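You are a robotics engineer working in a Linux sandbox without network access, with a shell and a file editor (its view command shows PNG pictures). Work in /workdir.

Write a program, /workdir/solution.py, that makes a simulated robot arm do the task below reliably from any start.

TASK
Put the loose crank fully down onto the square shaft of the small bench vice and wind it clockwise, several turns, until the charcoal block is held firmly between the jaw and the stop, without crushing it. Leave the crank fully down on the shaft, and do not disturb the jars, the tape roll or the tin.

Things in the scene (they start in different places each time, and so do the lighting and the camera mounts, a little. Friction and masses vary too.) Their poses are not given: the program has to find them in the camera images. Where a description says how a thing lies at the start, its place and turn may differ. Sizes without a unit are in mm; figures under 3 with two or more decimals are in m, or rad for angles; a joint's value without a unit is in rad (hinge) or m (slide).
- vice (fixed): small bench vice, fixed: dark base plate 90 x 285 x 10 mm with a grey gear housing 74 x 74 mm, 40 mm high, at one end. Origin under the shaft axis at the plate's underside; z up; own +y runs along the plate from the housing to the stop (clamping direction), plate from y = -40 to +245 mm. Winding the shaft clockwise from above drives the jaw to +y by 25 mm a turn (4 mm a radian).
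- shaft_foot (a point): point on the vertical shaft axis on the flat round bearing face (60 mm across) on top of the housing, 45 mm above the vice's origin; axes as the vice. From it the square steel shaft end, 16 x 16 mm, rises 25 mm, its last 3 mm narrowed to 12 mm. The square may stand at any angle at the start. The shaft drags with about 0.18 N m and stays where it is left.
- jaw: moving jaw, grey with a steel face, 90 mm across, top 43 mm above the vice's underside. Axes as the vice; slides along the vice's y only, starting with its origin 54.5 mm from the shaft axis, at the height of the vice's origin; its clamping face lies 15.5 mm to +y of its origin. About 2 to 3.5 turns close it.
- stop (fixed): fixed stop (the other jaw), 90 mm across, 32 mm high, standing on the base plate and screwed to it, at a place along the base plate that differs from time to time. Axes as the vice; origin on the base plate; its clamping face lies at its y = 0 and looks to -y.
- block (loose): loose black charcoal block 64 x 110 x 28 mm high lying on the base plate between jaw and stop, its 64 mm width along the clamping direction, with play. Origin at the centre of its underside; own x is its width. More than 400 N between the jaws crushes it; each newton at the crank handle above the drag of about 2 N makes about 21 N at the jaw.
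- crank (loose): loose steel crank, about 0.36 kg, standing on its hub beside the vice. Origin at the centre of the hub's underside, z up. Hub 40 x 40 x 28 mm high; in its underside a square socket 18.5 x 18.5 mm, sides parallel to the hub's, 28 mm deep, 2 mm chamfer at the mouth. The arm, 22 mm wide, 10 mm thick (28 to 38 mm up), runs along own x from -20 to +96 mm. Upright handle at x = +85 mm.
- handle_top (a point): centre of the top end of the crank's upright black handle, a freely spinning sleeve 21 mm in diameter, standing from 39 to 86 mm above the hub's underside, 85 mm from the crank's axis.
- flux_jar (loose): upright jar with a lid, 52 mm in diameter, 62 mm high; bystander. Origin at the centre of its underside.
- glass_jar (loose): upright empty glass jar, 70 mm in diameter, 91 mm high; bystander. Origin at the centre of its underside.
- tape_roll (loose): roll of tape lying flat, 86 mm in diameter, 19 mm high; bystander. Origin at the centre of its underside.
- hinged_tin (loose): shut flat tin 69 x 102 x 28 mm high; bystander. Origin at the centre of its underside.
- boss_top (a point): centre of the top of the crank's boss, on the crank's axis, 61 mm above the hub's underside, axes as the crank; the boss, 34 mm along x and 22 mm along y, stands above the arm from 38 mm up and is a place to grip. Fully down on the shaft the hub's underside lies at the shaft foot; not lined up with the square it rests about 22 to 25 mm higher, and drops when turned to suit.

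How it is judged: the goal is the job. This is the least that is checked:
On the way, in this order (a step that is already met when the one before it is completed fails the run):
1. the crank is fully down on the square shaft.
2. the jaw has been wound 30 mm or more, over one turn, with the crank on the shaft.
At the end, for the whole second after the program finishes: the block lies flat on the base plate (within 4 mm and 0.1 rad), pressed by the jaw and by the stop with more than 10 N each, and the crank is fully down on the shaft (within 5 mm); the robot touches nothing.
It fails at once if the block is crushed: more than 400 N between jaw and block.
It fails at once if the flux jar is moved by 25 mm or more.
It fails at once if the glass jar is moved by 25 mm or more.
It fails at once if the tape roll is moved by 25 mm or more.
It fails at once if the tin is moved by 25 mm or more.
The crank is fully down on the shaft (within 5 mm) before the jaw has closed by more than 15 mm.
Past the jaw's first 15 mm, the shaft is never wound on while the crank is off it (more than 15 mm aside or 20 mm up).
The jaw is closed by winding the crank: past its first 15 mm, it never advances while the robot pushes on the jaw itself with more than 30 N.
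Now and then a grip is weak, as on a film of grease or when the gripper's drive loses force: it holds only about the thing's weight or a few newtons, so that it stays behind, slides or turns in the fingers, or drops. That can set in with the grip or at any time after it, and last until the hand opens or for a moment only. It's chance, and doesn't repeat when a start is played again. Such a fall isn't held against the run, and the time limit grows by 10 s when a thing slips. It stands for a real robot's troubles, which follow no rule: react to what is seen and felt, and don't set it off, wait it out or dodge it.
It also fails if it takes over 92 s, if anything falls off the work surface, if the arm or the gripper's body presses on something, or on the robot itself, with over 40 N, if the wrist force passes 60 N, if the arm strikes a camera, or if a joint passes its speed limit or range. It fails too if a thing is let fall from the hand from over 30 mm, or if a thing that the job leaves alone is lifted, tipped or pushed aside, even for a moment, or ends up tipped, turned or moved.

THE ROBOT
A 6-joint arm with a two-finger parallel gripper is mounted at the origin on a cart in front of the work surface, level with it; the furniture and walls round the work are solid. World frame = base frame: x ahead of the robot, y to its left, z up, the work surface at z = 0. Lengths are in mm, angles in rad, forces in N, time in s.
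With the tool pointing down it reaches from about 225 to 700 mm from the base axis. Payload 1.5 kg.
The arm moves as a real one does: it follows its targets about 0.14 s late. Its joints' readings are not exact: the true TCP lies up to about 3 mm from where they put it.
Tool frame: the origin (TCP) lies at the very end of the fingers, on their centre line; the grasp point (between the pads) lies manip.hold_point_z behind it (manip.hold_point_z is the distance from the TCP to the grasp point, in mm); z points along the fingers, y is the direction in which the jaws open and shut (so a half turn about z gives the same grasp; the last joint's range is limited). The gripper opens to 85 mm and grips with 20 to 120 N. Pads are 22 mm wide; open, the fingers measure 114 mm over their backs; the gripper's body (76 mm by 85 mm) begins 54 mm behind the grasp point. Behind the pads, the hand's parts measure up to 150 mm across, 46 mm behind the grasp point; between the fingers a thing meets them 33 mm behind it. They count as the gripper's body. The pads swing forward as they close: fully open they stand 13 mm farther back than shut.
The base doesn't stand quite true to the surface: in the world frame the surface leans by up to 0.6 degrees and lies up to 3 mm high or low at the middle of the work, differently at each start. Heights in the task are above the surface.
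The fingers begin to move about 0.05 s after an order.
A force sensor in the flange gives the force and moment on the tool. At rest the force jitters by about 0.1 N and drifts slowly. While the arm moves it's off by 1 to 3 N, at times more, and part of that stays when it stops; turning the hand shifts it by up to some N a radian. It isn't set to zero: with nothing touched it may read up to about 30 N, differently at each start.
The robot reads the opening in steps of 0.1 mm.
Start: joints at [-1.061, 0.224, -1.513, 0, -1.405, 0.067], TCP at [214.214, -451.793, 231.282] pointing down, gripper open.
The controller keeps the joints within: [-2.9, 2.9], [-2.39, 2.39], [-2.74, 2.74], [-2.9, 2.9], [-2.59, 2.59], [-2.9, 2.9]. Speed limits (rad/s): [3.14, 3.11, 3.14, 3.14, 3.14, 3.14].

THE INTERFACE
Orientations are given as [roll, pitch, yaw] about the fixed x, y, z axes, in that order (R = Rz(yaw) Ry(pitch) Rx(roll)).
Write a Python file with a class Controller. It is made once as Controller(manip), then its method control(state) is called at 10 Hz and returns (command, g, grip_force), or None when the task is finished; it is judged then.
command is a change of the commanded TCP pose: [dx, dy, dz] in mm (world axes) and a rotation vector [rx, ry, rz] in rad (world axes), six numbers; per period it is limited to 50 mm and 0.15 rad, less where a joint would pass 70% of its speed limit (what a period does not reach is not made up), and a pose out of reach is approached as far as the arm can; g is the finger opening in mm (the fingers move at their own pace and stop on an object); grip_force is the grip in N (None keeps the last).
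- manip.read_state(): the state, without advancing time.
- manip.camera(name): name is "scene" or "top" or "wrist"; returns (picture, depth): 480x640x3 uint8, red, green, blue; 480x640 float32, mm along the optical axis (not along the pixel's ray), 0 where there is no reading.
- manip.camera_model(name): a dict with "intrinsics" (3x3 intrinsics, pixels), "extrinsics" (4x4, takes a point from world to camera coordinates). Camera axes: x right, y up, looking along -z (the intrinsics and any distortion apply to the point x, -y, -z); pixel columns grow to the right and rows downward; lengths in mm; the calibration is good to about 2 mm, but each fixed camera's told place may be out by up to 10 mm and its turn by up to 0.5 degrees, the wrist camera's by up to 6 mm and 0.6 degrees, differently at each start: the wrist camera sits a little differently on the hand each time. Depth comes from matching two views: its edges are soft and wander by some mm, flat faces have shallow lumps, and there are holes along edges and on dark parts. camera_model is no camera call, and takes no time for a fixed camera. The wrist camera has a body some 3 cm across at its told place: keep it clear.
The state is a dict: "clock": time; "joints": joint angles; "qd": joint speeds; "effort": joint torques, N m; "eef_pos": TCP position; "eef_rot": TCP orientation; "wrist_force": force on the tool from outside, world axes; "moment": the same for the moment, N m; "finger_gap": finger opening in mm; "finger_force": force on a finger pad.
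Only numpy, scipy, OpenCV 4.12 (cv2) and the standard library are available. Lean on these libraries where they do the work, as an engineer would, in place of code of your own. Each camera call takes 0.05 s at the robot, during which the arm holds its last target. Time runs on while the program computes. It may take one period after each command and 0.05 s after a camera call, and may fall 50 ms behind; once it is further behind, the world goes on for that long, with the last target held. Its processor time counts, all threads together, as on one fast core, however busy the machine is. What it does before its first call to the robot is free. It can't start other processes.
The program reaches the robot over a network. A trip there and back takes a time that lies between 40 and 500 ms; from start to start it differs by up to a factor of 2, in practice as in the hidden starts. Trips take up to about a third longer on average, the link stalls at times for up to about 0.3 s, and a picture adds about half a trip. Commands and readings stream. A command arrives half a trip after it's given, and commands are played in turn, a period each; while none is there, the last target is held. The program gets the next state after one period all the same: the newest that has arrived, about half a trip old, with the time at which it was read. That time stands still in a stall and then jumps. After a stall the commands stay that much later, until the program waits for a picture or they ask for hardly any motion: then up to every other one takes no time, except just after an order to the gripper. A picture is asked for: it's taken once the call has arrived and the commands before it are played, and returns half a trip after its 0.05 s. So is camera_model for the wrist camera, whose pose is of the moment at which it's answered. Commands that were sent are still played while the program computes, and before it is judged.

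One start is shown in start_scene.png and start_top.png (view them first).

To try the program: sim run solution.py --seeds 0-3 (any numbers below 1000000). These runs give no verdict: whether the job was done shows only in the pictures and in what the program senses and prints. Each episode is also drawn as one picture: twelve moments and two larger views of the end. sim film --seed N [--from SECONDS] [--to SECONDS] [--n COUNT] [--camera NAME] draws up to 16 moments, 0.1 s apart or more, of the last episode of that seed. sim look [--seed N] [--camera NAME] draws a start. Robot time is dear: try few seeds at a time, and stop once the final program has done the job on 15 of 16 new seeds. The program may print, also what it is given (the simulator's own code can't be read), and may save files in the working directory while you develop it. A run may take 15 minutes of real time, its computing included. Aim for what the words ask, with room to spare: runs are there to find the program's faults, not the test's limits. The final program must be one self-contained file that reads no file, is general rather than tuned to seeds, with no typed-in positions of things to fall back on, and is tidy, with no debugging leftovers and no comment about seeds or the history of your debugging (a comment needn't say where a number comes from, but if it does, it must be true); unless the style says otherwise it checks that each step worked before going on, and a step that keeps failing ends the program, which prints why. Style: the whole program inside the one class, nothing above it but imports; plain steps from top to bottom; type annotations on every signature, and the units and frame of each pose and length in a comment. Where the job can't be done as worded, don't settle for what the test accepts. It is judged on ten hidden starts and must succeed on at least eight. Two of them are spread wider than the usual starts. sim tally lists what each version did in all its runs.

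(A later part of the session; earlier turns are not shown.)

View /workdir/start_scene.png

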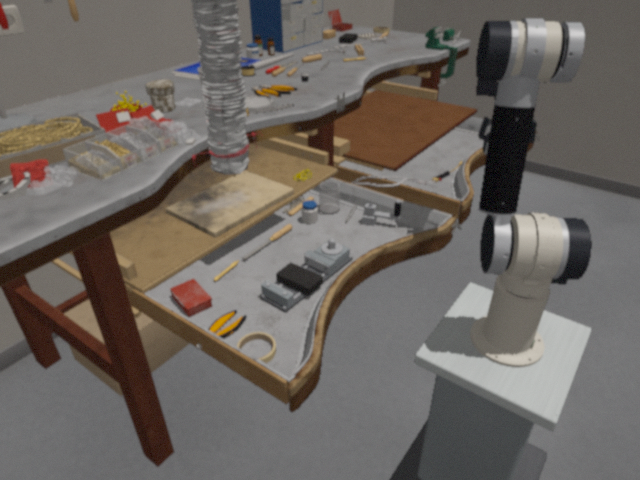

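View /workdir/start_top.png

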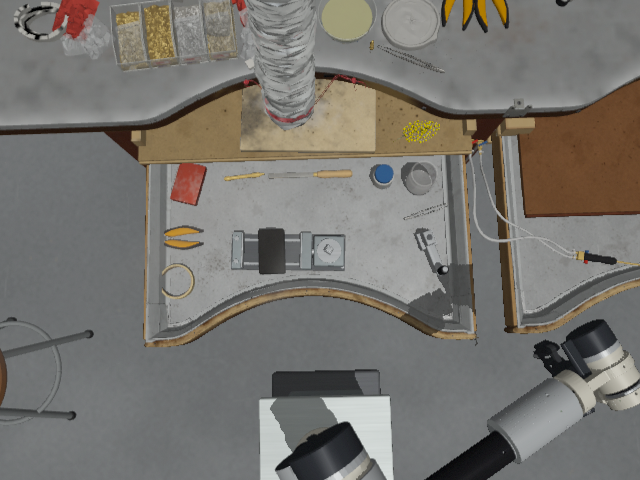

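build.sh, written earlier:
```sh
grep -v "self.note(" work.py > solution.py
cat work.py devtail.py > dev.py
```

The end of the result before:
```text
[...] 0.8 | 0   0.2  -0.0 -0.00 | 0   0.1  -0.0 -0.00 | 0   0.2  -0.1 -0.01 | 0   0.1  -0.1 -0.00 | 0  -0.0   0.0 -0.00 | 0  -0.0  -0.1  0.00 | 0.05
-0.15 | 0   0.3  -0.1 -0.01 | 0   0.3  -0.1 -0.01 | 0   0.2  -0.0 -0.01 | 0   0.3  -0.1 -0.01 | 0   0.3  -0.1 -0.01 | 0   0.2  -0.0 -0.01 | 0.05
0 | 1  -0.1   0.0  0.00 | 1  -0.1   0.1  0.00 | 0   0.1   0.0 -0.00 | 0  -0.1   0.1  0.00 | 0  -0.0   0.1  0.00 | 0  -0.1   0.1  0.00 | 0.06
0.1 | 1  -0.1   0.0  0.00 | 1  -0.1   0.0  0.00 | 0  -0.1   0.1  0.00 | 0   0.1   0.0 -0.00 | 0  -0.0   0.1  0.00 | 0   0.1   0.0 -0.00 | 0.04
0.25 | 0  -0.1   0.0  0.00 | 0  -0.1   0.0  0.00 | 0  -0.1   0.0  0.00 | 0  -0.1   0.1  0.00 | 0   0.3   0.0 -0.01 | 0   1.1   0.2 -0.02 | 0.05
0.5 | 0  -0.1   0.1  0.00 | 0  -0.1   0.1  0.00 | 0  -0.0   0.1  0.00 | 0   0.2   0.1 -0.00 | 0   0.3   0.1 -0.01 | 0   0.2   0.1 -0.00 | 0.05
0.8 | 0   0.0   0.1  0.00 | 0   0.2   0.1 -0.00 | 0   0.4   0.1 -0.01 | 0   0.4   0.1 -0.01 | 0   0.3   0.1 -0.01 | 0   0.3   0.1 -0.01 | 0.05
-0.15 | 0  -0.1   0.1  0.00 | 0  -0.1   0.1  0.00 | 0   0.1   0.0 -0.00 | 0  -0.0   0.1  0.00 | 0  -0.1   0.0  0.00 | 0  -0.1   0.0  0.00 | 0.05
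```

```bash
cd /workdir && cat > off8.py <<'E'
import pickle,numpy as np,work,glob
np.set_printoptions(precision=2,suppress=True,linewidth=200)
class M: hold_point_z=18.7
c=work.Controller(M());c.note=lambda *a:0
for f in sorted(glob.glob('data/r_*pkl')):
    d=pickle.load(open(f,'rb'));row=[]
    if 'held' not in d['vars'] or 'camera_error' not in d['vars']: continue
    for pic in [p for p in d['pics'] if p[4]=='wrist' and 17<p[3]['finger_gap']<23][-3:]:
        st=pic[3];pose=np.r_[st['eef_pos'],st['eef_rot']];c.state=st;c.pose=pose;c.camera_error=d['vars']['camera_error']
        pts=c.cloud(pic[1],pic[2])-c.turn(pose).apply(c.camera_error);c.scan=lambda:pts
        H=d['vars']['held'];c.is_gripping=lambda:True;c.held=H.copy();ok=c.check_hold()
        e=c.combine(c.inverse(H),c.held);row.append(f'{int(ok)} {e[0]:5.1f} {e[2]:5.1f} {e[4]:5.2f}')
    print(f'{f[7:-4]:8}',*row,sep=' | ')
E
python3 off8.py; sh build.sh; awk 'length>120{print FNR": "length}' solution.py; md5sum solution.py
```

```text
b8fcd5c0bffed42506f448992dc68f02  solution.py
Traceback (most recent call last):
  File "/workdir/off8.py", line 11, in <module>
    H=d['vars']['held'];c.is_gripping=lambda:True;c.held=H.copy();ok=c.check_hold()
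                                                                     ~~~~~~~~~~~~^^
  File "/workdir/work.py", line 330, in check_hold
    own = self.to_own(self.combine(self.seen_pose(), self.held), self.scan()[::2, ::2])
                      ~~~~~~~~~~~~^^^^^^^^^^^^^^^^^^^^^^^^^^^^^
  File "/workdir/work.py", line 775, in combine
    return np.r_[self.to_world(pose, own[:3]), (self.turn(pose) * self.turn(own)).as_euler("xyz")]
                                                                  ~~~~~~~~~^^^^^
  File "/workdir/work.py", line 763, in turn
    return Rotation.from_euler("xyz", pose[3:])
           ~~~~~~~~~~~~~~~~~~~^^^^^^^^^^^^^^^^^
  File "scipy/spatial/transform/_rotation.pyx", line 1428, in scipy.spatial.transform._rotation.Rotation.from_euler
  File "scipy/spatial/transform/_rotation.pyx", line 541, in scipy.spatial.transform._rotation._format_angles
ValueError: Expected `angles` to be at most 2-dimensional with width equal to number of axes specified, got (0,) for shape
```

```bash
cd /workdir && sed -i "s/if 'held' not in d\['vars'\] or/if np.shape(d['vars'].get('held'))!=(6,) or/" off8.py && python3 off8.py
```

```text
0.4560   | 1  -0.1  -0.3  0.00
0.8776   | 1   0.2   0.0 -0.00 | 1   0.1  -0.0 -0.00 | 1  -0.0   0.1 -0.00
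12.1326  | 1   0.3  -0.1 -0.01 | 1   0.3  -0.1 -0.01 | 1  -0.0   0.0  0.00
12.3861  | 1   0.2   0.1 -0.00 | 1   0.1  -0.0 -0.00 | 1  -0.0   0.0 -0.00
13.3492  | 1   0.1  -0.3 -0.00
14.0339  | 1   0.6  -0.0 -0.01 | 1   0.7  -0.1 -0.01 | 1   0.0  -0.0  0.00
16.9484  | 1  -0.1   0.1  0.00 | 1   0.1  -0.1 -0.00 | 1  -0.0  -0.0 -0.00
17.4276  | 1  -0.0   0.0  0.00 | 0  21.6  10.6 -0.36 | 0  13.7  10.3  0.10
18.5767  | 1   0.1   0.0  0.00 | 1  -0.2   0.2  0.00 | 1   0.1  -0.1 -0.00
19.8531  | 1   0.5  -0.1 -0.01 | 1   0.4  -0.2 -0.01 | 1  -0.0  -0.0  0.00
23.2443  | 1   0.3  -0.2 -0.01 | 1   0.1  -0.1 -0.00 | 1  -0.1  -0.0  0.00
24.9384  | 1   0.1  -0.0 -0.00 | 1  -0.0   0.1  0.00 | 1   0.0   0.0 -0.00
4.6737   | 1   0.6  -0.3 -0.01 | 1   0.5  -0.2 -0.01 | 1  -0.0   0.0  0.00
42.7713  | 1  -0.2   0.3  0.00 | 1  -0.0   0.2 -0.00
48.1555  | 1  -0.1   0.0  0.00 | 1  -0.2   0.0  0.01 | 1  -0.1   0.1  0.00
5.2044   | 1   0.3  -0.0 -0.01 | 1   0.4   0.0 -0.01 | 1  -0.0   0.0 -0.00
5.5085   | 1   0.1   0.0 -0.00 | 1   0.1  -0.0 -0.00 | 1  -0.0   0.0 -0.00
6.4466   | 1   0.5  -0.1 -0.01 | 1   0.4  -0.0 -0.01 | 1   0.0   0.0  0.00
8.2930   | 1   0.3  -0.1 -0.01 | 1   0.2  -0.1 -0.01 | 1   0.2  -0.1 -0.00
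8.9418   | 1   1.1   1.7 -0.03 | 1  -0.1  -0.1 -0.00 | 1   0.0  -0.0 -0.00
9.1000   | 1   0.3   0.0 -0.00 | 1   0.4   0.1 -0.01 | 1   0.0   0.0 -0.00
9.2878   | 1  -0.2  -0.1  0.00 | 1  -0.3   0.0  0.00 | 1  -0.0   0.0 -0.00
9.7777   | 1  -0.1   0.1  0.00 | 1   0.0   0.0 -0.00 | 1  -0.0  -0.0  0.00
9.7816   | 1   0.6  -0.4 -0.01 | 1   0.5  -0.1 -0.00 | 1  -0.0   0.1  0.00
```

```bash
cd /workdir && grep -v "^[0-9.]*   " data/r_17.4276.txt | cut -c1-130 | head -30; python3 -c "
import pickle
d=pickle.load(open('data/r_17.4276.pkl','rb'));print([(round(p[3]['clock'],1),round(p[3]['finger_gap'],1)) for p in d['pics']])"
```

```bash
cd /workdir && sim run solution.py --seeds 200-203 | cut -c1-200
```

```text
0.00 survey [540.512 -44.556   0.      0.      0.      0.131] [ 525.    -268.      -2.356  637.    -184.      -1.833  509.    -144
7.92 obstacles 779 787 (np.float64(80.42233629249269), np.float64(45.704045383918896), np.float64(-2.0002704126894697), np.float64
9.49 vice [542.036 -44.007  44.44 ] -0.610 travel 55.427 [-3.471  0.753  0.56 ]
11.57 fit [ 520.68  -270.498   -1.449    0.       0.      -2.293] [-5.843 -3.047 -0.483  0.     0.     0.063] 0.832 2027 534 124
16.11 gripped 20.196 98.976 [2.068 0.68  9.259]
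16.91 hold [-3.1   -1.96   0.037] 1118 0.436
19.88 hold [-0.326 -0.298  0.003] 1121 0.449
22.44 hold [ 0.463  0.174 -0.004] 1123 0.437
22.44 insert 0 0.113 [ 0.339 -0.369 -0.102]
22.93 opened [-0.279 -3.352 -0.119]
26.72 fit [542.66  -43.704  44.361   0.      0.      2.546] [ 0.625  0.303 -0.079  0.     0.     0.015] 0.824 2173 450 184
31.45 gripped 18.666 78.036 [-0.394  0.203  1.638]
35.76 HOP 3419 [ 1.312 -0.839 12.883] [ 0.021 -0.153] arm end underside 98.500 [ 2.932 -2.619 -8.062]
42.62 HOP 3425 [ 1.151 -1.468 13.191] [ 0.009 -0.138] arm end underside 97.613 [ 1.884  3.93  -9.975]
51.48 tight True -23.734 12.254
53.48 eased 17.676 1.614 [-1.804  0.372 -3.457]
53.78 opened [ 0.088  0.228 -0.6  ]
55.48 fit [542.701 -44.895  44.183   0.      0.    -11.621] [ 0.665 -0.888 -0.257  0.     0.     0.079] 0.857 2201 574 149
58.23 fit [542.63  -44.455  44.615   0.      0.    -11.623] [ 0.594 -0.447  0.175  0.     0.     0.077] 0.867 2227 573 164
62.91 gripped 18.666 78.020 [0.019 0.722 2.687]
[(0.1, 85.4), (3.5, 36.0), (6.8, 36.0), (8.1, 36.0), (9.7, 36.0), (11.7, 36.0), (17.1, 20.0), (20.1, 20.0), (22.6, 20.0), (26.9, 38.0), (35.9, 18.7), (42.8, 18.7), (55.6, 37.0), (58.4, 37.0)]
```

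```text
seed 200: ran (52.04 s, 0.38 s of it while the program computed)
  peaks (forces smoothed over 0.04 s; joint_speed as a share of its limit): {'wrist_N': 25.94, 'joint_speed': 0.48}
  printed:
    Tight with 11.1 N on the handle, +1.0 mm from the jaw's expected stop.
    Done: block clamped; the handle went back 4 mm when let go, and the hub is -0.6 mm from the shaft foot.
seed 201: ran (49.47 s, 0.44 s of it while the program computed)
  peaks (forces smoothed over 0.04 s; joint_speed as a share of its limit): {'wrist_N': 23.99, 'joint_speed': 0.47}
  printed:
    Tight with 11.6 N on the handle, +0.6 mm from the jaw's expected stop.
    Done: block clamped; the handle went back 3 mm when let go, and the hub is -0.1 mm from the shaft foot.
seed 202: ran (57.66 s, 0.44 s of it while the program computed)
  peaks (forces smoothed over 0.04 s; joint_speed as a share of its limit): {'wrist_N': 21.31, 'joint_speed': 0.48}
  printed:
    Something stands in the sweep of the crank's arm: the arm will be lifted over it.
    Tight with 12.0 N on the handle, +1.0 mm from the jaw's expected stop.
    Done: block clamped; the handle went back 5 mm when let go, and the hub is -0.0 mm from the shaft foot.
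seed 203: ran (54.91 s, 0.56 s of it while the program computed)
  peaks (forces smoothed over 0.04 s; joint_speed as a share of its limit): {'wrist_N': 15.78, 'joint_speed': 0.49}
  printed:
    Tight with 11.0 N on the handle, +1.3 mm from the jaw's expected stop.
    Done: block clamped; the handle went back 4 mm when let go, and the hub is -0.4 mm from the shaft foot.
seed 200 drawn, picture: /workdir/pics/film_81_200.png
seed 201 drawn, picture: /workdir/pics/film_81_201.png
seed 202 drawn, picture: /workdir/pics/film_81_202.png
seed 203 drawn, picture: /workdir/pics/film_81_203.png
4 run
```

View /workdir/pics/film_81_202.png

```bash
cd /workdir && sim film --seed 202 --from 0 --to 57.6 --n 2 --camera top; sim film --seed 202 --from 30 --to 37.5 --n 16 --camera wrist
```

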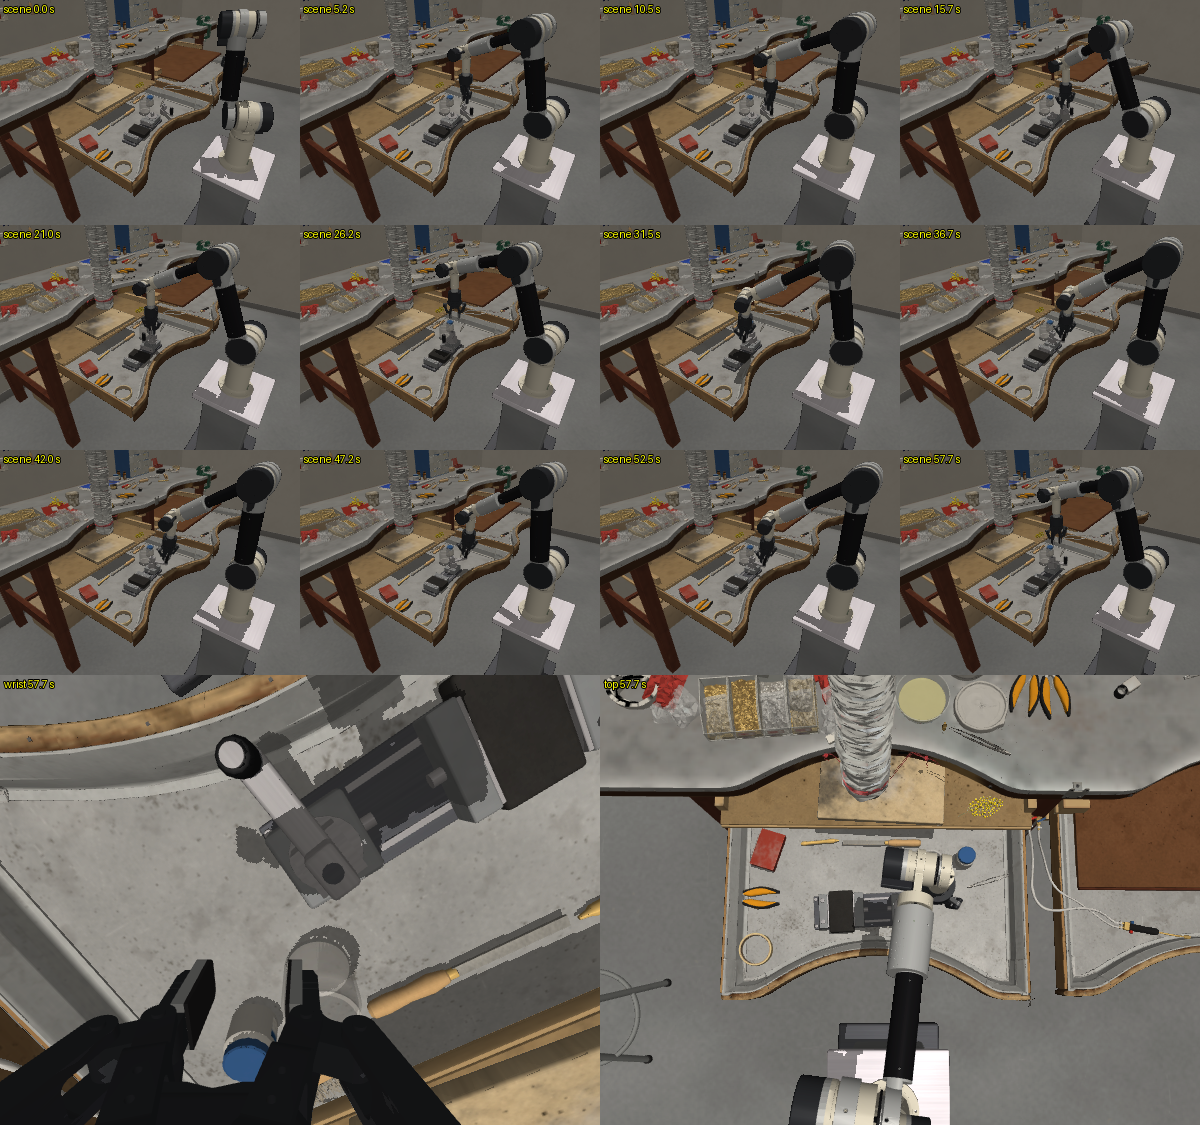

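```text
picture: /workdir/pics/part_5_202.png
picture: /workdir/pics/part_6_202.png
```

```bash
cd /workdir && sim film --seed 202 --from 0 --to 52.5 --n 2 --camera top; sim film --seed 202 --from 0 --to 57.6 --n 2 --camera scene; python3 -c "
import cv2
for f in ('part_7_202','part_8_202'): print(cv2.imread(f'pics/{f}.png').shape)"
```

View /workdir/pics/part_6_202.png

```text
picture: /workdir/pics/part_7_202.png
picture: /workdir/pics/part_8_202.png
(450, 1200, 3)
(450, 1200, 3)
```

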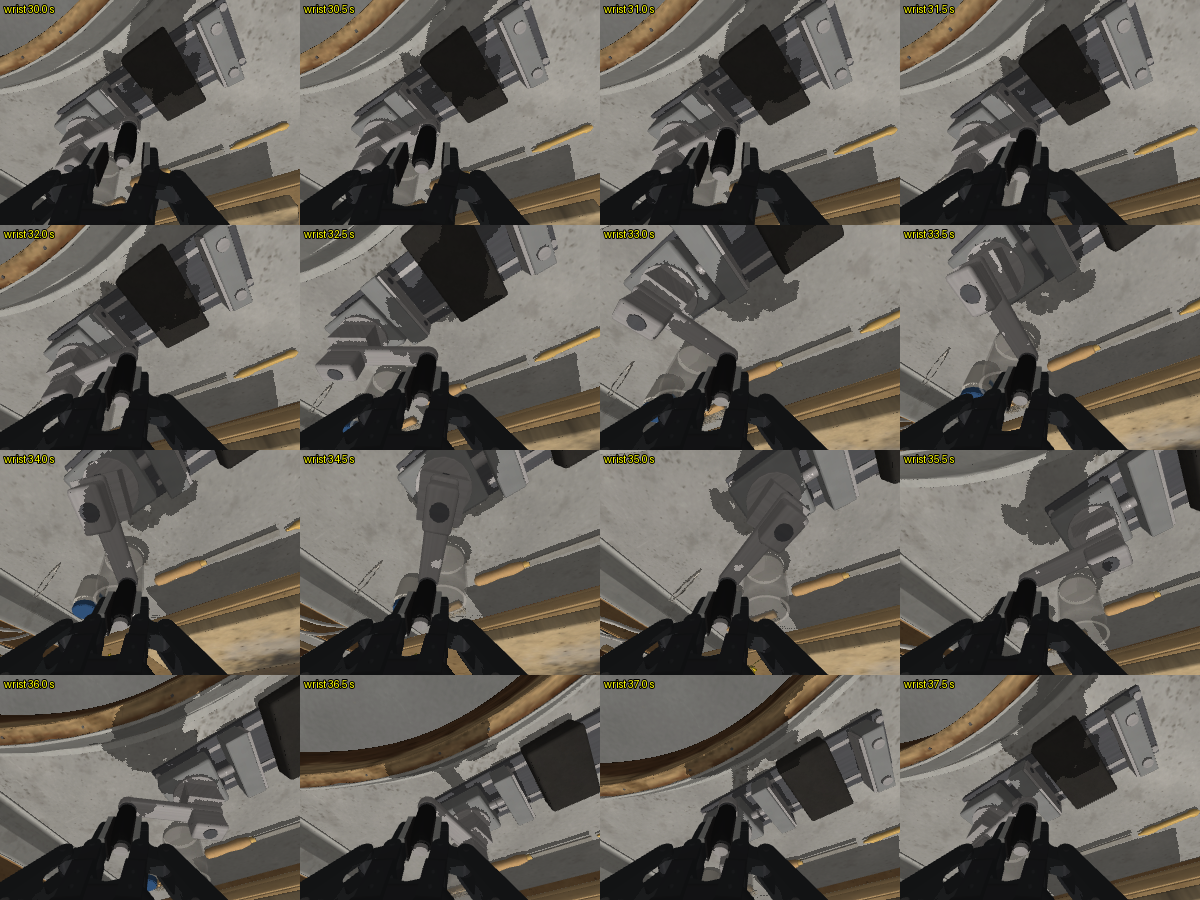

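```bash
cd /workdir && python3 -c "
import cv2,numpy as np
a=cv2.imread('pics/part_7_202.png');b=cv2.imread('pics/part_8_202.png')
z=lambda im,x,y:cv2.resize(im[y:y+80,x:x+100],None,fx=6,fy=6,interpolation=cv2.INTER_CUBIC)
cv2.imwrite('pics/z.png',np.vstack([np.hstack([z(a,300,160),z(a,900,160)]),np.hstack([z(b,250,180),z(b,850,180)])]))"
```

View /workdir/pics/z.png

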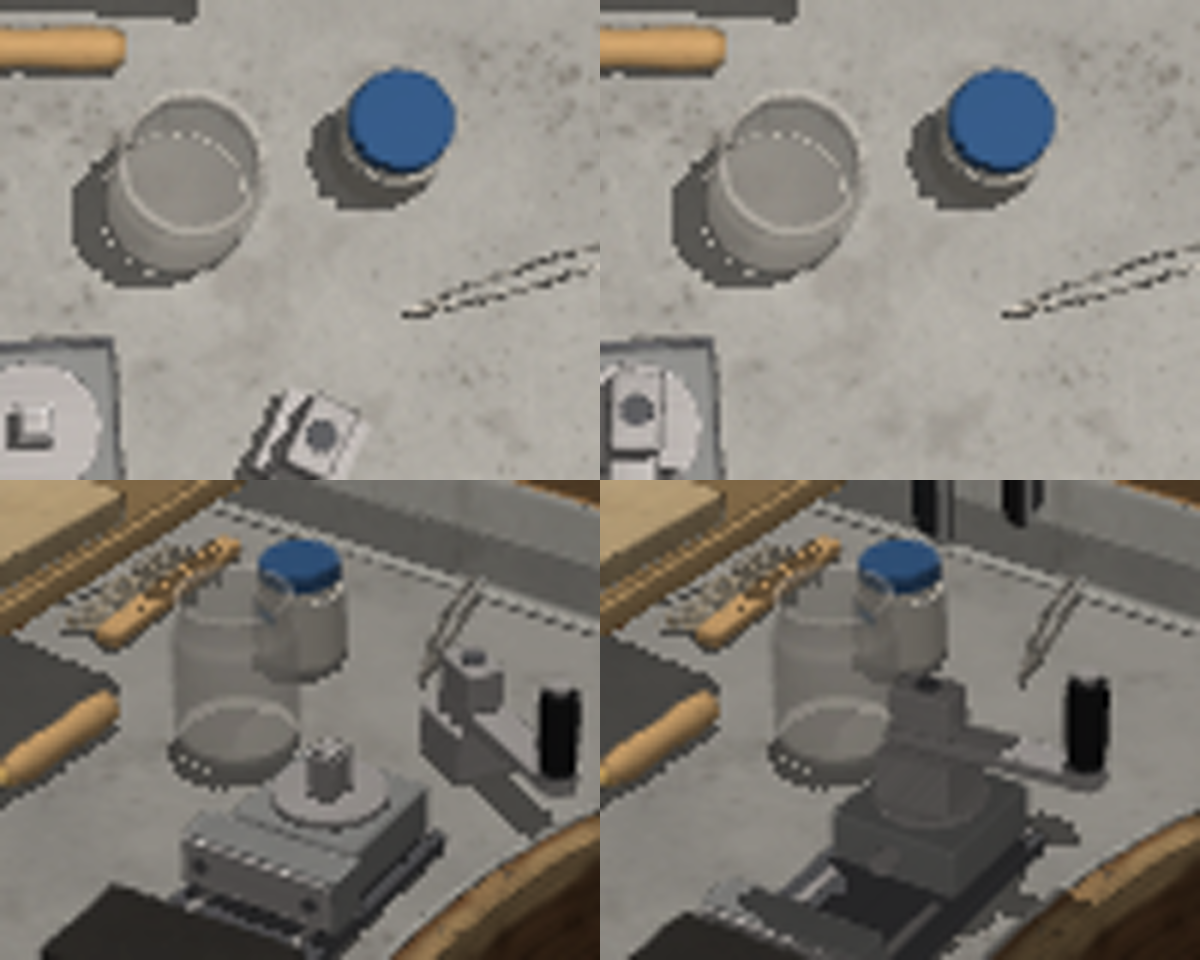

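```bash
cd /workdir && sim run solution.py --seeds 204-207 | cut -c1-200
```

```text
seed 204: ran (49.88 s, 0.42 s of it while the program computed)
  peaks (forces smoothed over 0.04 s; joint_speed as a share of its limit): {'wrist_N': 25.64, 'joint_speed': 0.48}
  printed:
    Tight with 11.2 N on the handle, +0.5 mm from the jaw's expected stop.
    Done: block clamped; the handle went back 3 mm when let go, and the hub is -0.0 mm from the shaft foot.
seed 205: ran (50.88 s, 0.54 s of it while the program computed)
  peaks (forces smoothed over 0.04 s; joint_speed as a share of its limit): {'wrist_N': 24.69, 'joint_speed': 0.49}
  printed:
    Tight with 11.8 N on the handle, +0.4 mm from the jaw's expected stop.
    Done: block clamped; the handle went back 3 mm when let go, and the hub is -0.3 mm from the shaft foot.
seed 206: ran (51.27 s, 0.54 s of it while the program computed)
  peaks (forces smoothed over 0.04 s; joint_speed as a share of its limit): {'wrist_N': 23.3, 'joint_speed': 0.48}
  printed:
    Tight with 11.3 N on the handle, +0.5 mm from the jaw's expected stop.
    Done: block clamped; the handle went back 6 mm when let go, and the hub is -0.5 mm from the shaft foot.
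seed 207: ran (50.59 s, 0.57 s of it while the program computed)
  peaks (forces smoothed over 0.04 s; joint_speed as a share of its limit): {'wrist_N': 21.86, 'joint_speed': 0.48}
  printed:
    Tight with 11.5 N on the handle, +0.4 mm from the jaw's expected stop.
    Done: block clamped; the handle went back 3 mm when let go, and the hub is -0.4 mm from the shaft foot.
seed 204 drawn, picture: /workdir/pics/film_85_204.png
seed 205 drawn, picture: /workdir/pics/film_85_205.png
seed 206 drawn, picture: /workdir/pics/film_85_206.png
seed 207 drawn, picture: /workdir/pics/film_85_207.png
4 run
```

```bash
cd /workdir && sim run solution.py --seeds 208-211 | cut -c1-200
```

```text
seed 208: ran (54.21 s, 0.61 s of it while the program computed)
  peaks (forces smoothed over 0.04 s; joint_speed as a share of its limit): {'wrist_N': 23.51, 'joint_speed': 0.47}
  printed:
    Tight with 12.1 N on the handle, +0.7 mm from the jaw's expected stop.
    Done: block clamped; the handle went back 6 mm when let go, and the hub is -0.2 mm from the shaft foot.
seed 209: ran (52.93 s, 0.42 s of it while the program computed)
  peaks (forces smoothed over 0.04 s; joint_speed as a share of its limit): {'wrist_N': 20.98, 'joint_speed': 0.48}
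  printed:
    Tight with 11.4 N on the handle, +0.2 mm from the jaw's expected stop.
    Done: block clamped; the handle went back 1 mm when let go, and the hub is -0.3 mm from the shaft foot.
seed 210: ran (54.3 s, 0.62 s of it while the program computed)
  peaks (forces smoothed over 0.04 s; joint_speed as a share of its limit): {'wrist_N': 18.53, 'joint_speed': 0.48}
  printed:
    Tight with 12.1 N on the handle, +0.7 mm from the jaw's expected stop.
    Done: block clamped; the handle went back 4 mm when let go, and the hub is 0.0 mm from the shaft foot.
seed 211: ran (55.83 s, 0.44 s of it while the program computed)
  peaks (forces smoothed over 0.04 s; joint_speed as a share of its limit): {'wrist_N': 18.78, 'joint_speed': 0.47}
  printed:
    Tight with 11.3 N on the handle, +1.0 mm from the jaw's expected stop.
    Done: block clamped; the handle went back 1 mm when let go, and the hub is 0.2 mm from the shaft foot.
seed 208 drawn, picture: /workdir/pics/film_89_208.png
seed 209 drawn, picture: /workdir/pics/film_89_209.png
seed 210 drawn, picture: /workdir/pics/film_89_210.png
seed 211 drawn, picture: /workdir/pics/film_89_211.png
4 run
```

```bash
cd /workdir && sim run solution.py --seeds 212-215 | cut -c1-200
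```

```text
seed 212: ran (60.38 s, 0.69 s of it while the program computed)
  peaks (forces smoothed over 0.04 s; joint_speed as a share of its limit): {'wrist_N': 24.09, 'joint_speed': 0.47}
  printed:
    The crank has stayed behind.
    The crank is not down on the shaft yet.
    Tight with 11.1 N on the handle, +1.2 mm from the jaw's expected stop.
    Done: block clamped; the handle went back 3 mm when let go, and the hub is 0.1 mm from the shaft foot.
seed 213: ran (53.21 s, 0.53 s of it while the program computed)
  peaks (forces smoothed over 0.04 s; joint_speed as a share of its limit): {'wrist_N': 19.17, 'joint_speed': 0.48}
  printed:
    Tight with 11.4 N on the handle, +0.9 mm from the jaw's expected stop.
    Done: block clamped; the handle went back 3 mm when let go, and the hub is -0.4 mm from the shaft foot.
seed 214: ran (55.64 s, 0.65 s of it while the program computed)
  peaks (forces smoothed over 0.04 s; joint_speed as a share of its limit): {'wrist_N': 23.06, 'joint_speed': 0.47}
  printed:
    Tight with 11.2 N on the handle, +1.1 mm from the jaw's expected stop.
    Done: block clamped; the handle went back 3 mm when let go, and the hub is 0.2 mm from the shaft foot.
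seed 215: ran (51.48 s, 0.57 s of it while the program computed)
  peaks (forces smoothed over 0.04 s; joint_speed as a share of its limit): {'wrist_N': 16.67, 'joint_speed': 0.48}
  printed:
    Tight with 11.5 N on the handle, +1.5 mm from the jaw's expected stop.
    Done: block clamped; the handle went back 5 mm when let go, and the hub is 0.3 mm from the shaft foot.
seed 212 drawn, picture: /workdir/pics/film_93_212.png
seed 213 drawn, picture: /workdir/pics/film_93_213.png
seed 214 drawn, picture: /workdir/pics/film_93_214.png
seed 215 drawn, picture: /workdir/pics/film_93_215.png
4 run
```

```bash
cd /workdir && python3 - <<'E'
import cv2,glob,numpy as np
W=[];S=[]
for s in range(200,216):
    im=cv2.imread(sorted(glob.glob(f'pics/film_*_{s}.png'))[-1])
    w=cv2.resize(im[675:,:600],(400,300),interpolation=cv2.INTER_AREA);cv2.putText(w,str(s),(5,40),0,.8,(0,255,255),2);W.append(w)
    a=im[80:190,60:220];b=im[450+80:450+190,900+60:900+220]
    d=np.clip(cv2.absdiff(a,b).astype(int)*4,0,255).astype(np.uint8)
    t=cv2.resize(np.hstack([b,d]),None,fx=1.5,fy=1.5,interpolation=cv2.INTER_CUBIC);cv2.putText(t,str(s),(5,20),0,.6,(0,255,255),2);S.append(t)
g=lambda L:np.vstack([np.hstack(L[i:i+4]) for i in range(0,16,4)])
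cv2.imwrite('pics/ends.png',g(W));cv2.imwrite('pics/diffs.png',g(S))
E
sim tally | tail -15; md5sum solution.py
```

View /workdir/pics/ends.png

View /workdir/pics/diffs.png

```text
versions 1-15: 57 runs
version 16, tb.py: 1 runs, on seeds 27; peak wrist force 20 N, highest fall 20 mm, largest shift of a thing to be left alone 0 mm
version 17, tc.py: 1 runs, on seeds 28; peak wrist force 33 N, highest fall 0 mm, largest shift of a thing to be left alone 0 mm
version 18, td.py: 1 runs, on seeds 29; peak wrist force 2 N, highest fall 0 mm, largest shift of a thing to be left alone 0 mm
version 19, te.py: 1 runs, on seeds 30; peak wrist force 19 N, highest fall 0 mm, largest shift of a thing to be left alone 0 mm
version 20, tf.py: 1 runs, on seeds 31; peak wrist force 21 N, highest fall 0 mm, largest shift of a thing to be left alone 0 mm
version 21, td.py: 1 runs, on seeds 29; peak wrist force 21 N, highest fall 0 mm, largest shift of a thing to be left alone 0 mm
version 22, ta.py: 1 runs, on seeds 32; peak wrist force 16 N, highest fall 53 mm, largest shift of a thing to be left alone 0 mm
version 23, te.py: 1 runs, on seeds 33; peak wrist force 24 N, highest fall 0 mm, largest shift of a thing to be left alone 0 mm
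version 24, solution.py: 8 runs, on seeds 100-107; peak wrist force 29 N, highest fall 0 mm, largest shift of a thing to be left alone 0 mm
version 25, dev.py: 3 runs, on seeds 100,104,107; peak wrist force 22 N, highest fall 0 mm, largest shift of a thing to be left alone 0 mm
version 26, t1.py: 1 runs, on seeds 107; peak wrist force 16 N, highest fall 0 mm, largest shift of a thing to be left alone 0 mm
version 27, solution.py as it stands: 16 runs, on seeds 200-215; peak wrist force 26 N, highest fall 0 mm, largest shift of a thing to be left alone 0 mm
b8fcd5c0bffed42506f448992dc68f02  solution.py
```

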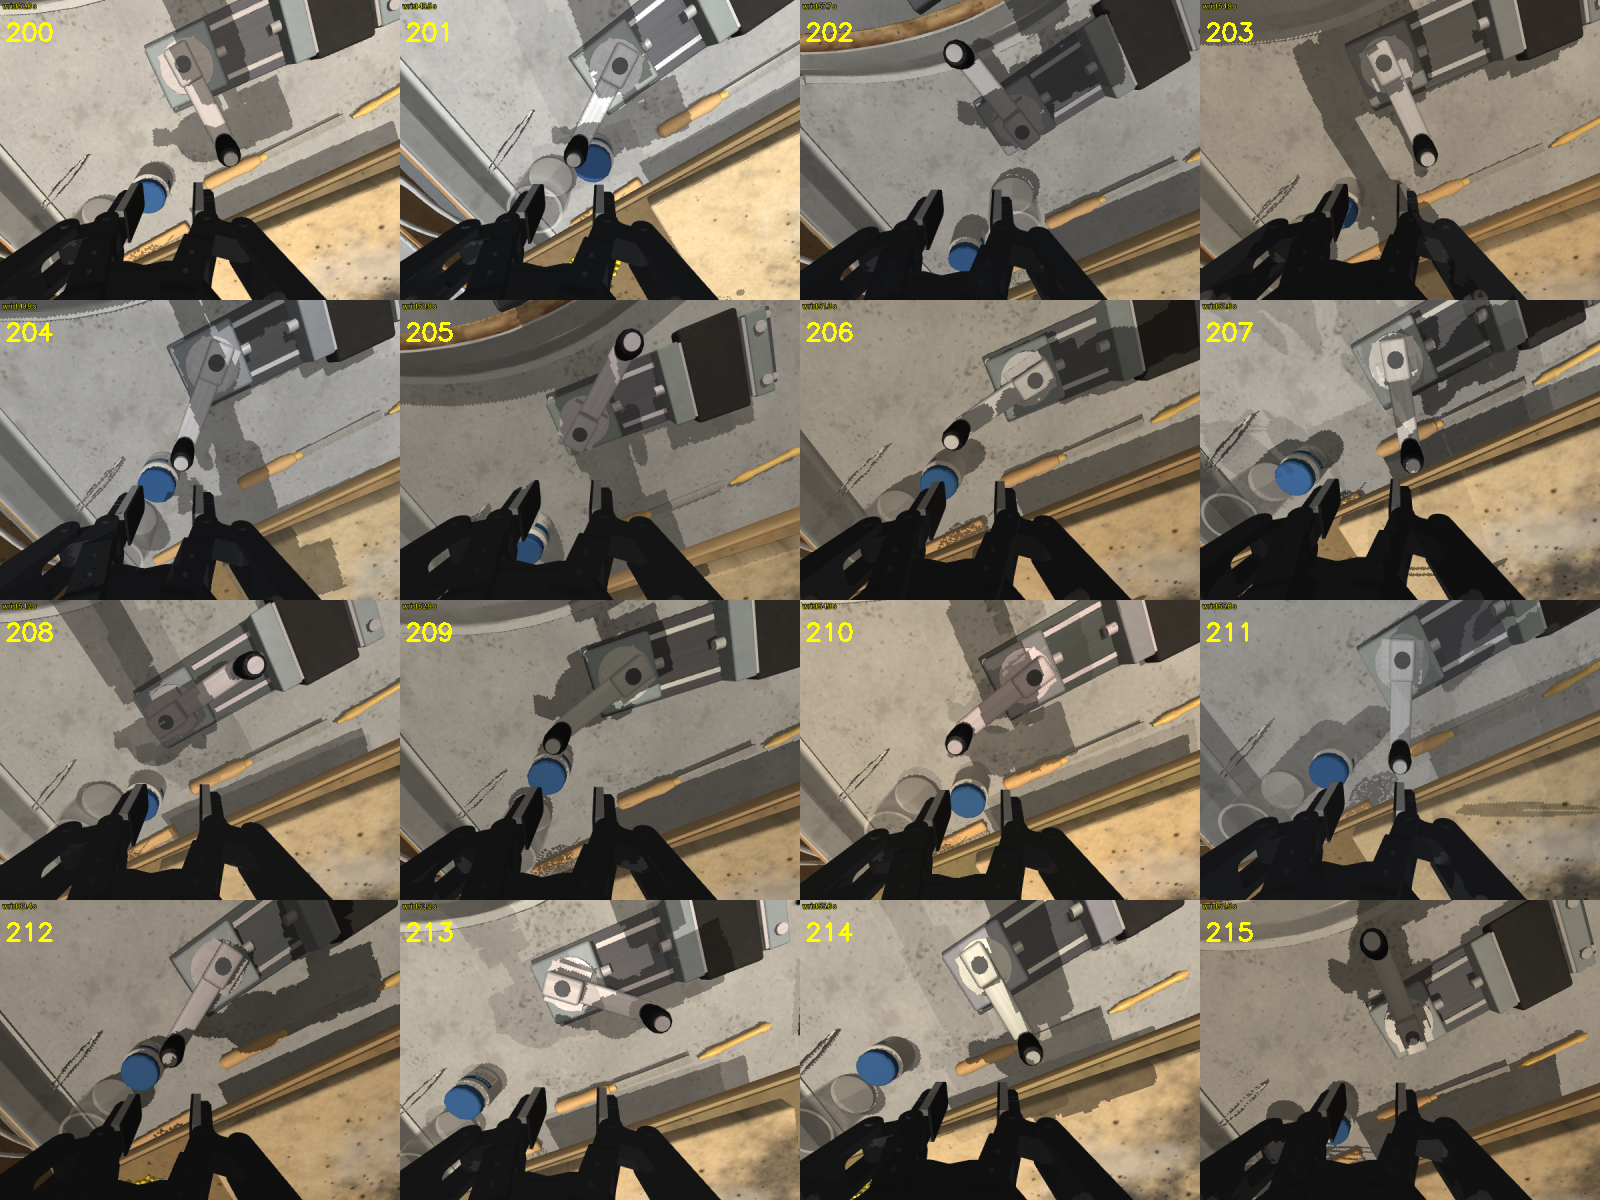

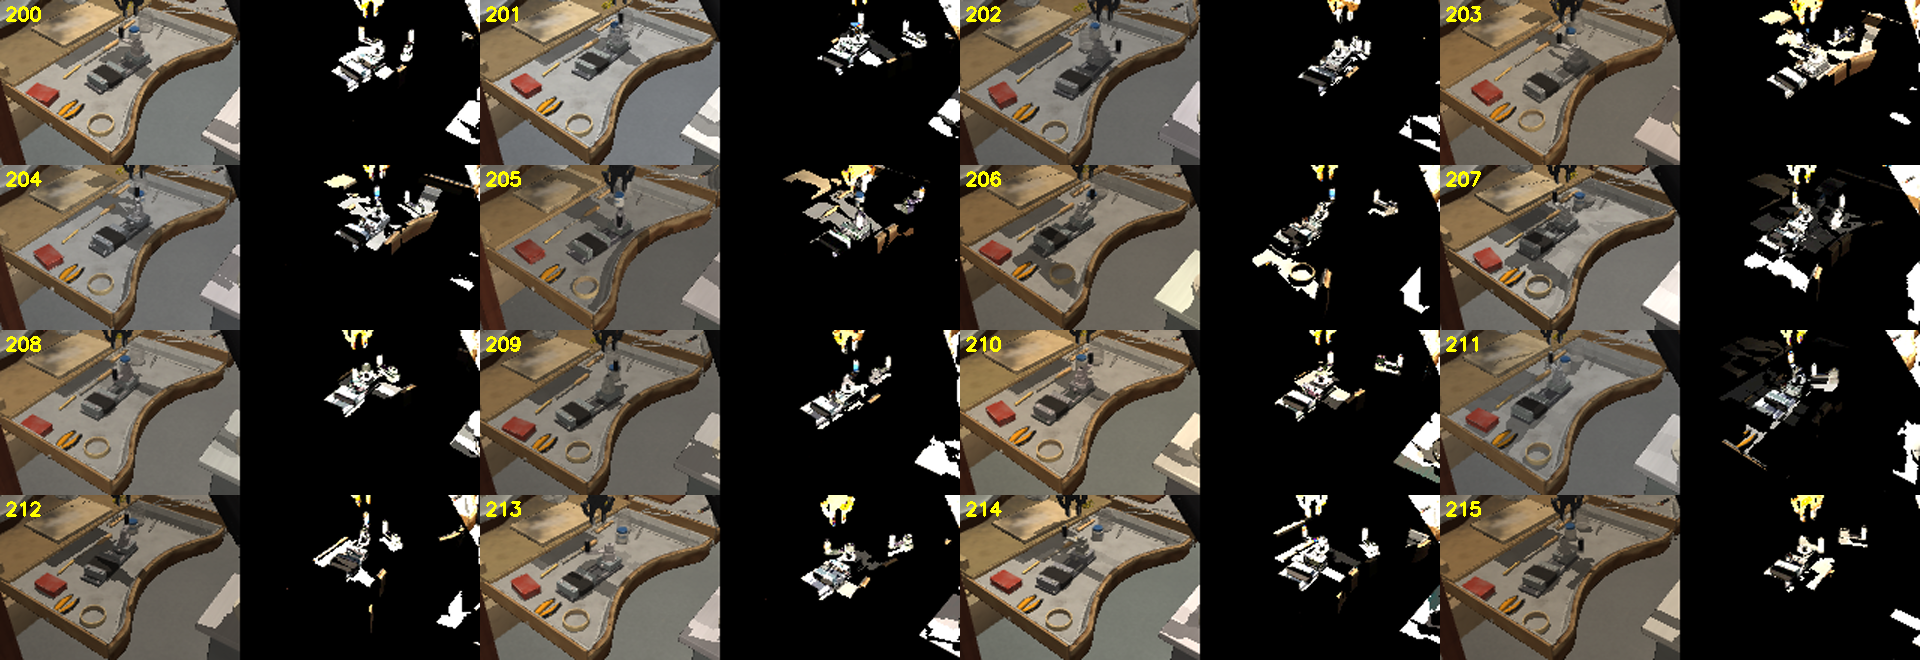

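```bash
cd /workdir && sim tally | head -8; sim tally --help 2>&1 | head -12; grep -c "" solution.py; grep -n -i "seed\|debug\|note(\|open(\|pickle" solution.py; python3 -c "import ast;ast.parse(open('solution.py').read())"; sed -n 1,12p solution.py
```

```text
versions 1-15: 57 runs
version 16, tb.py: 1 runs, on seeds 27; peak wrist force 20 N, highest fall 20 mm, largest shift of a thing to be left alone 0 mm
version 17, tc.py: 1 runs, on seeds 28; peak wrist force 33 N, highest fall 0 mm, largest shift of a thing to be left alone 0 mm
version 18, td.py: 1 runs, on seeds 29; peak wrist force 2 N, highest fall 0 mm, largest shift of a thing to be left alone 0 mm
version 19, te.py: 1 runs, on seeds 30; peak wrist force 19 N, highest fall 0 mm, largest shift of a thing to be left alone 0 mm
version 20, tf.py: 1 runs, on seeds 31; peak wrist force 21 N, highest fall 0 mm, largest shift of a thing to be left alone 0 mm
version 21, td.py: 1 runs, on seeds 29; peak wrist force 21 N, highest fall 0 mm, largest shift of a thing to be left alone 0 mm
version 22, ta.py: 1 runs, on seeds 32; peak wrist force 16 N, highest fall 53 mm, largest shift of a thing to be left alone 0 mm
usage: sim tally [-h] [program]

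positional arguments:
  program

options:
  -h, --help  show this help message and exit
781
from typing import Any, Generator, Optional, Sequence

import cv2
import numpy as np
from scipy import ndimage
from scipy.optimize import least_squares
from scipy.spatial.transform import Rotation


class Controller:
    """Puts the crank on the vice's shaft and winds the jaw up against the block.
```

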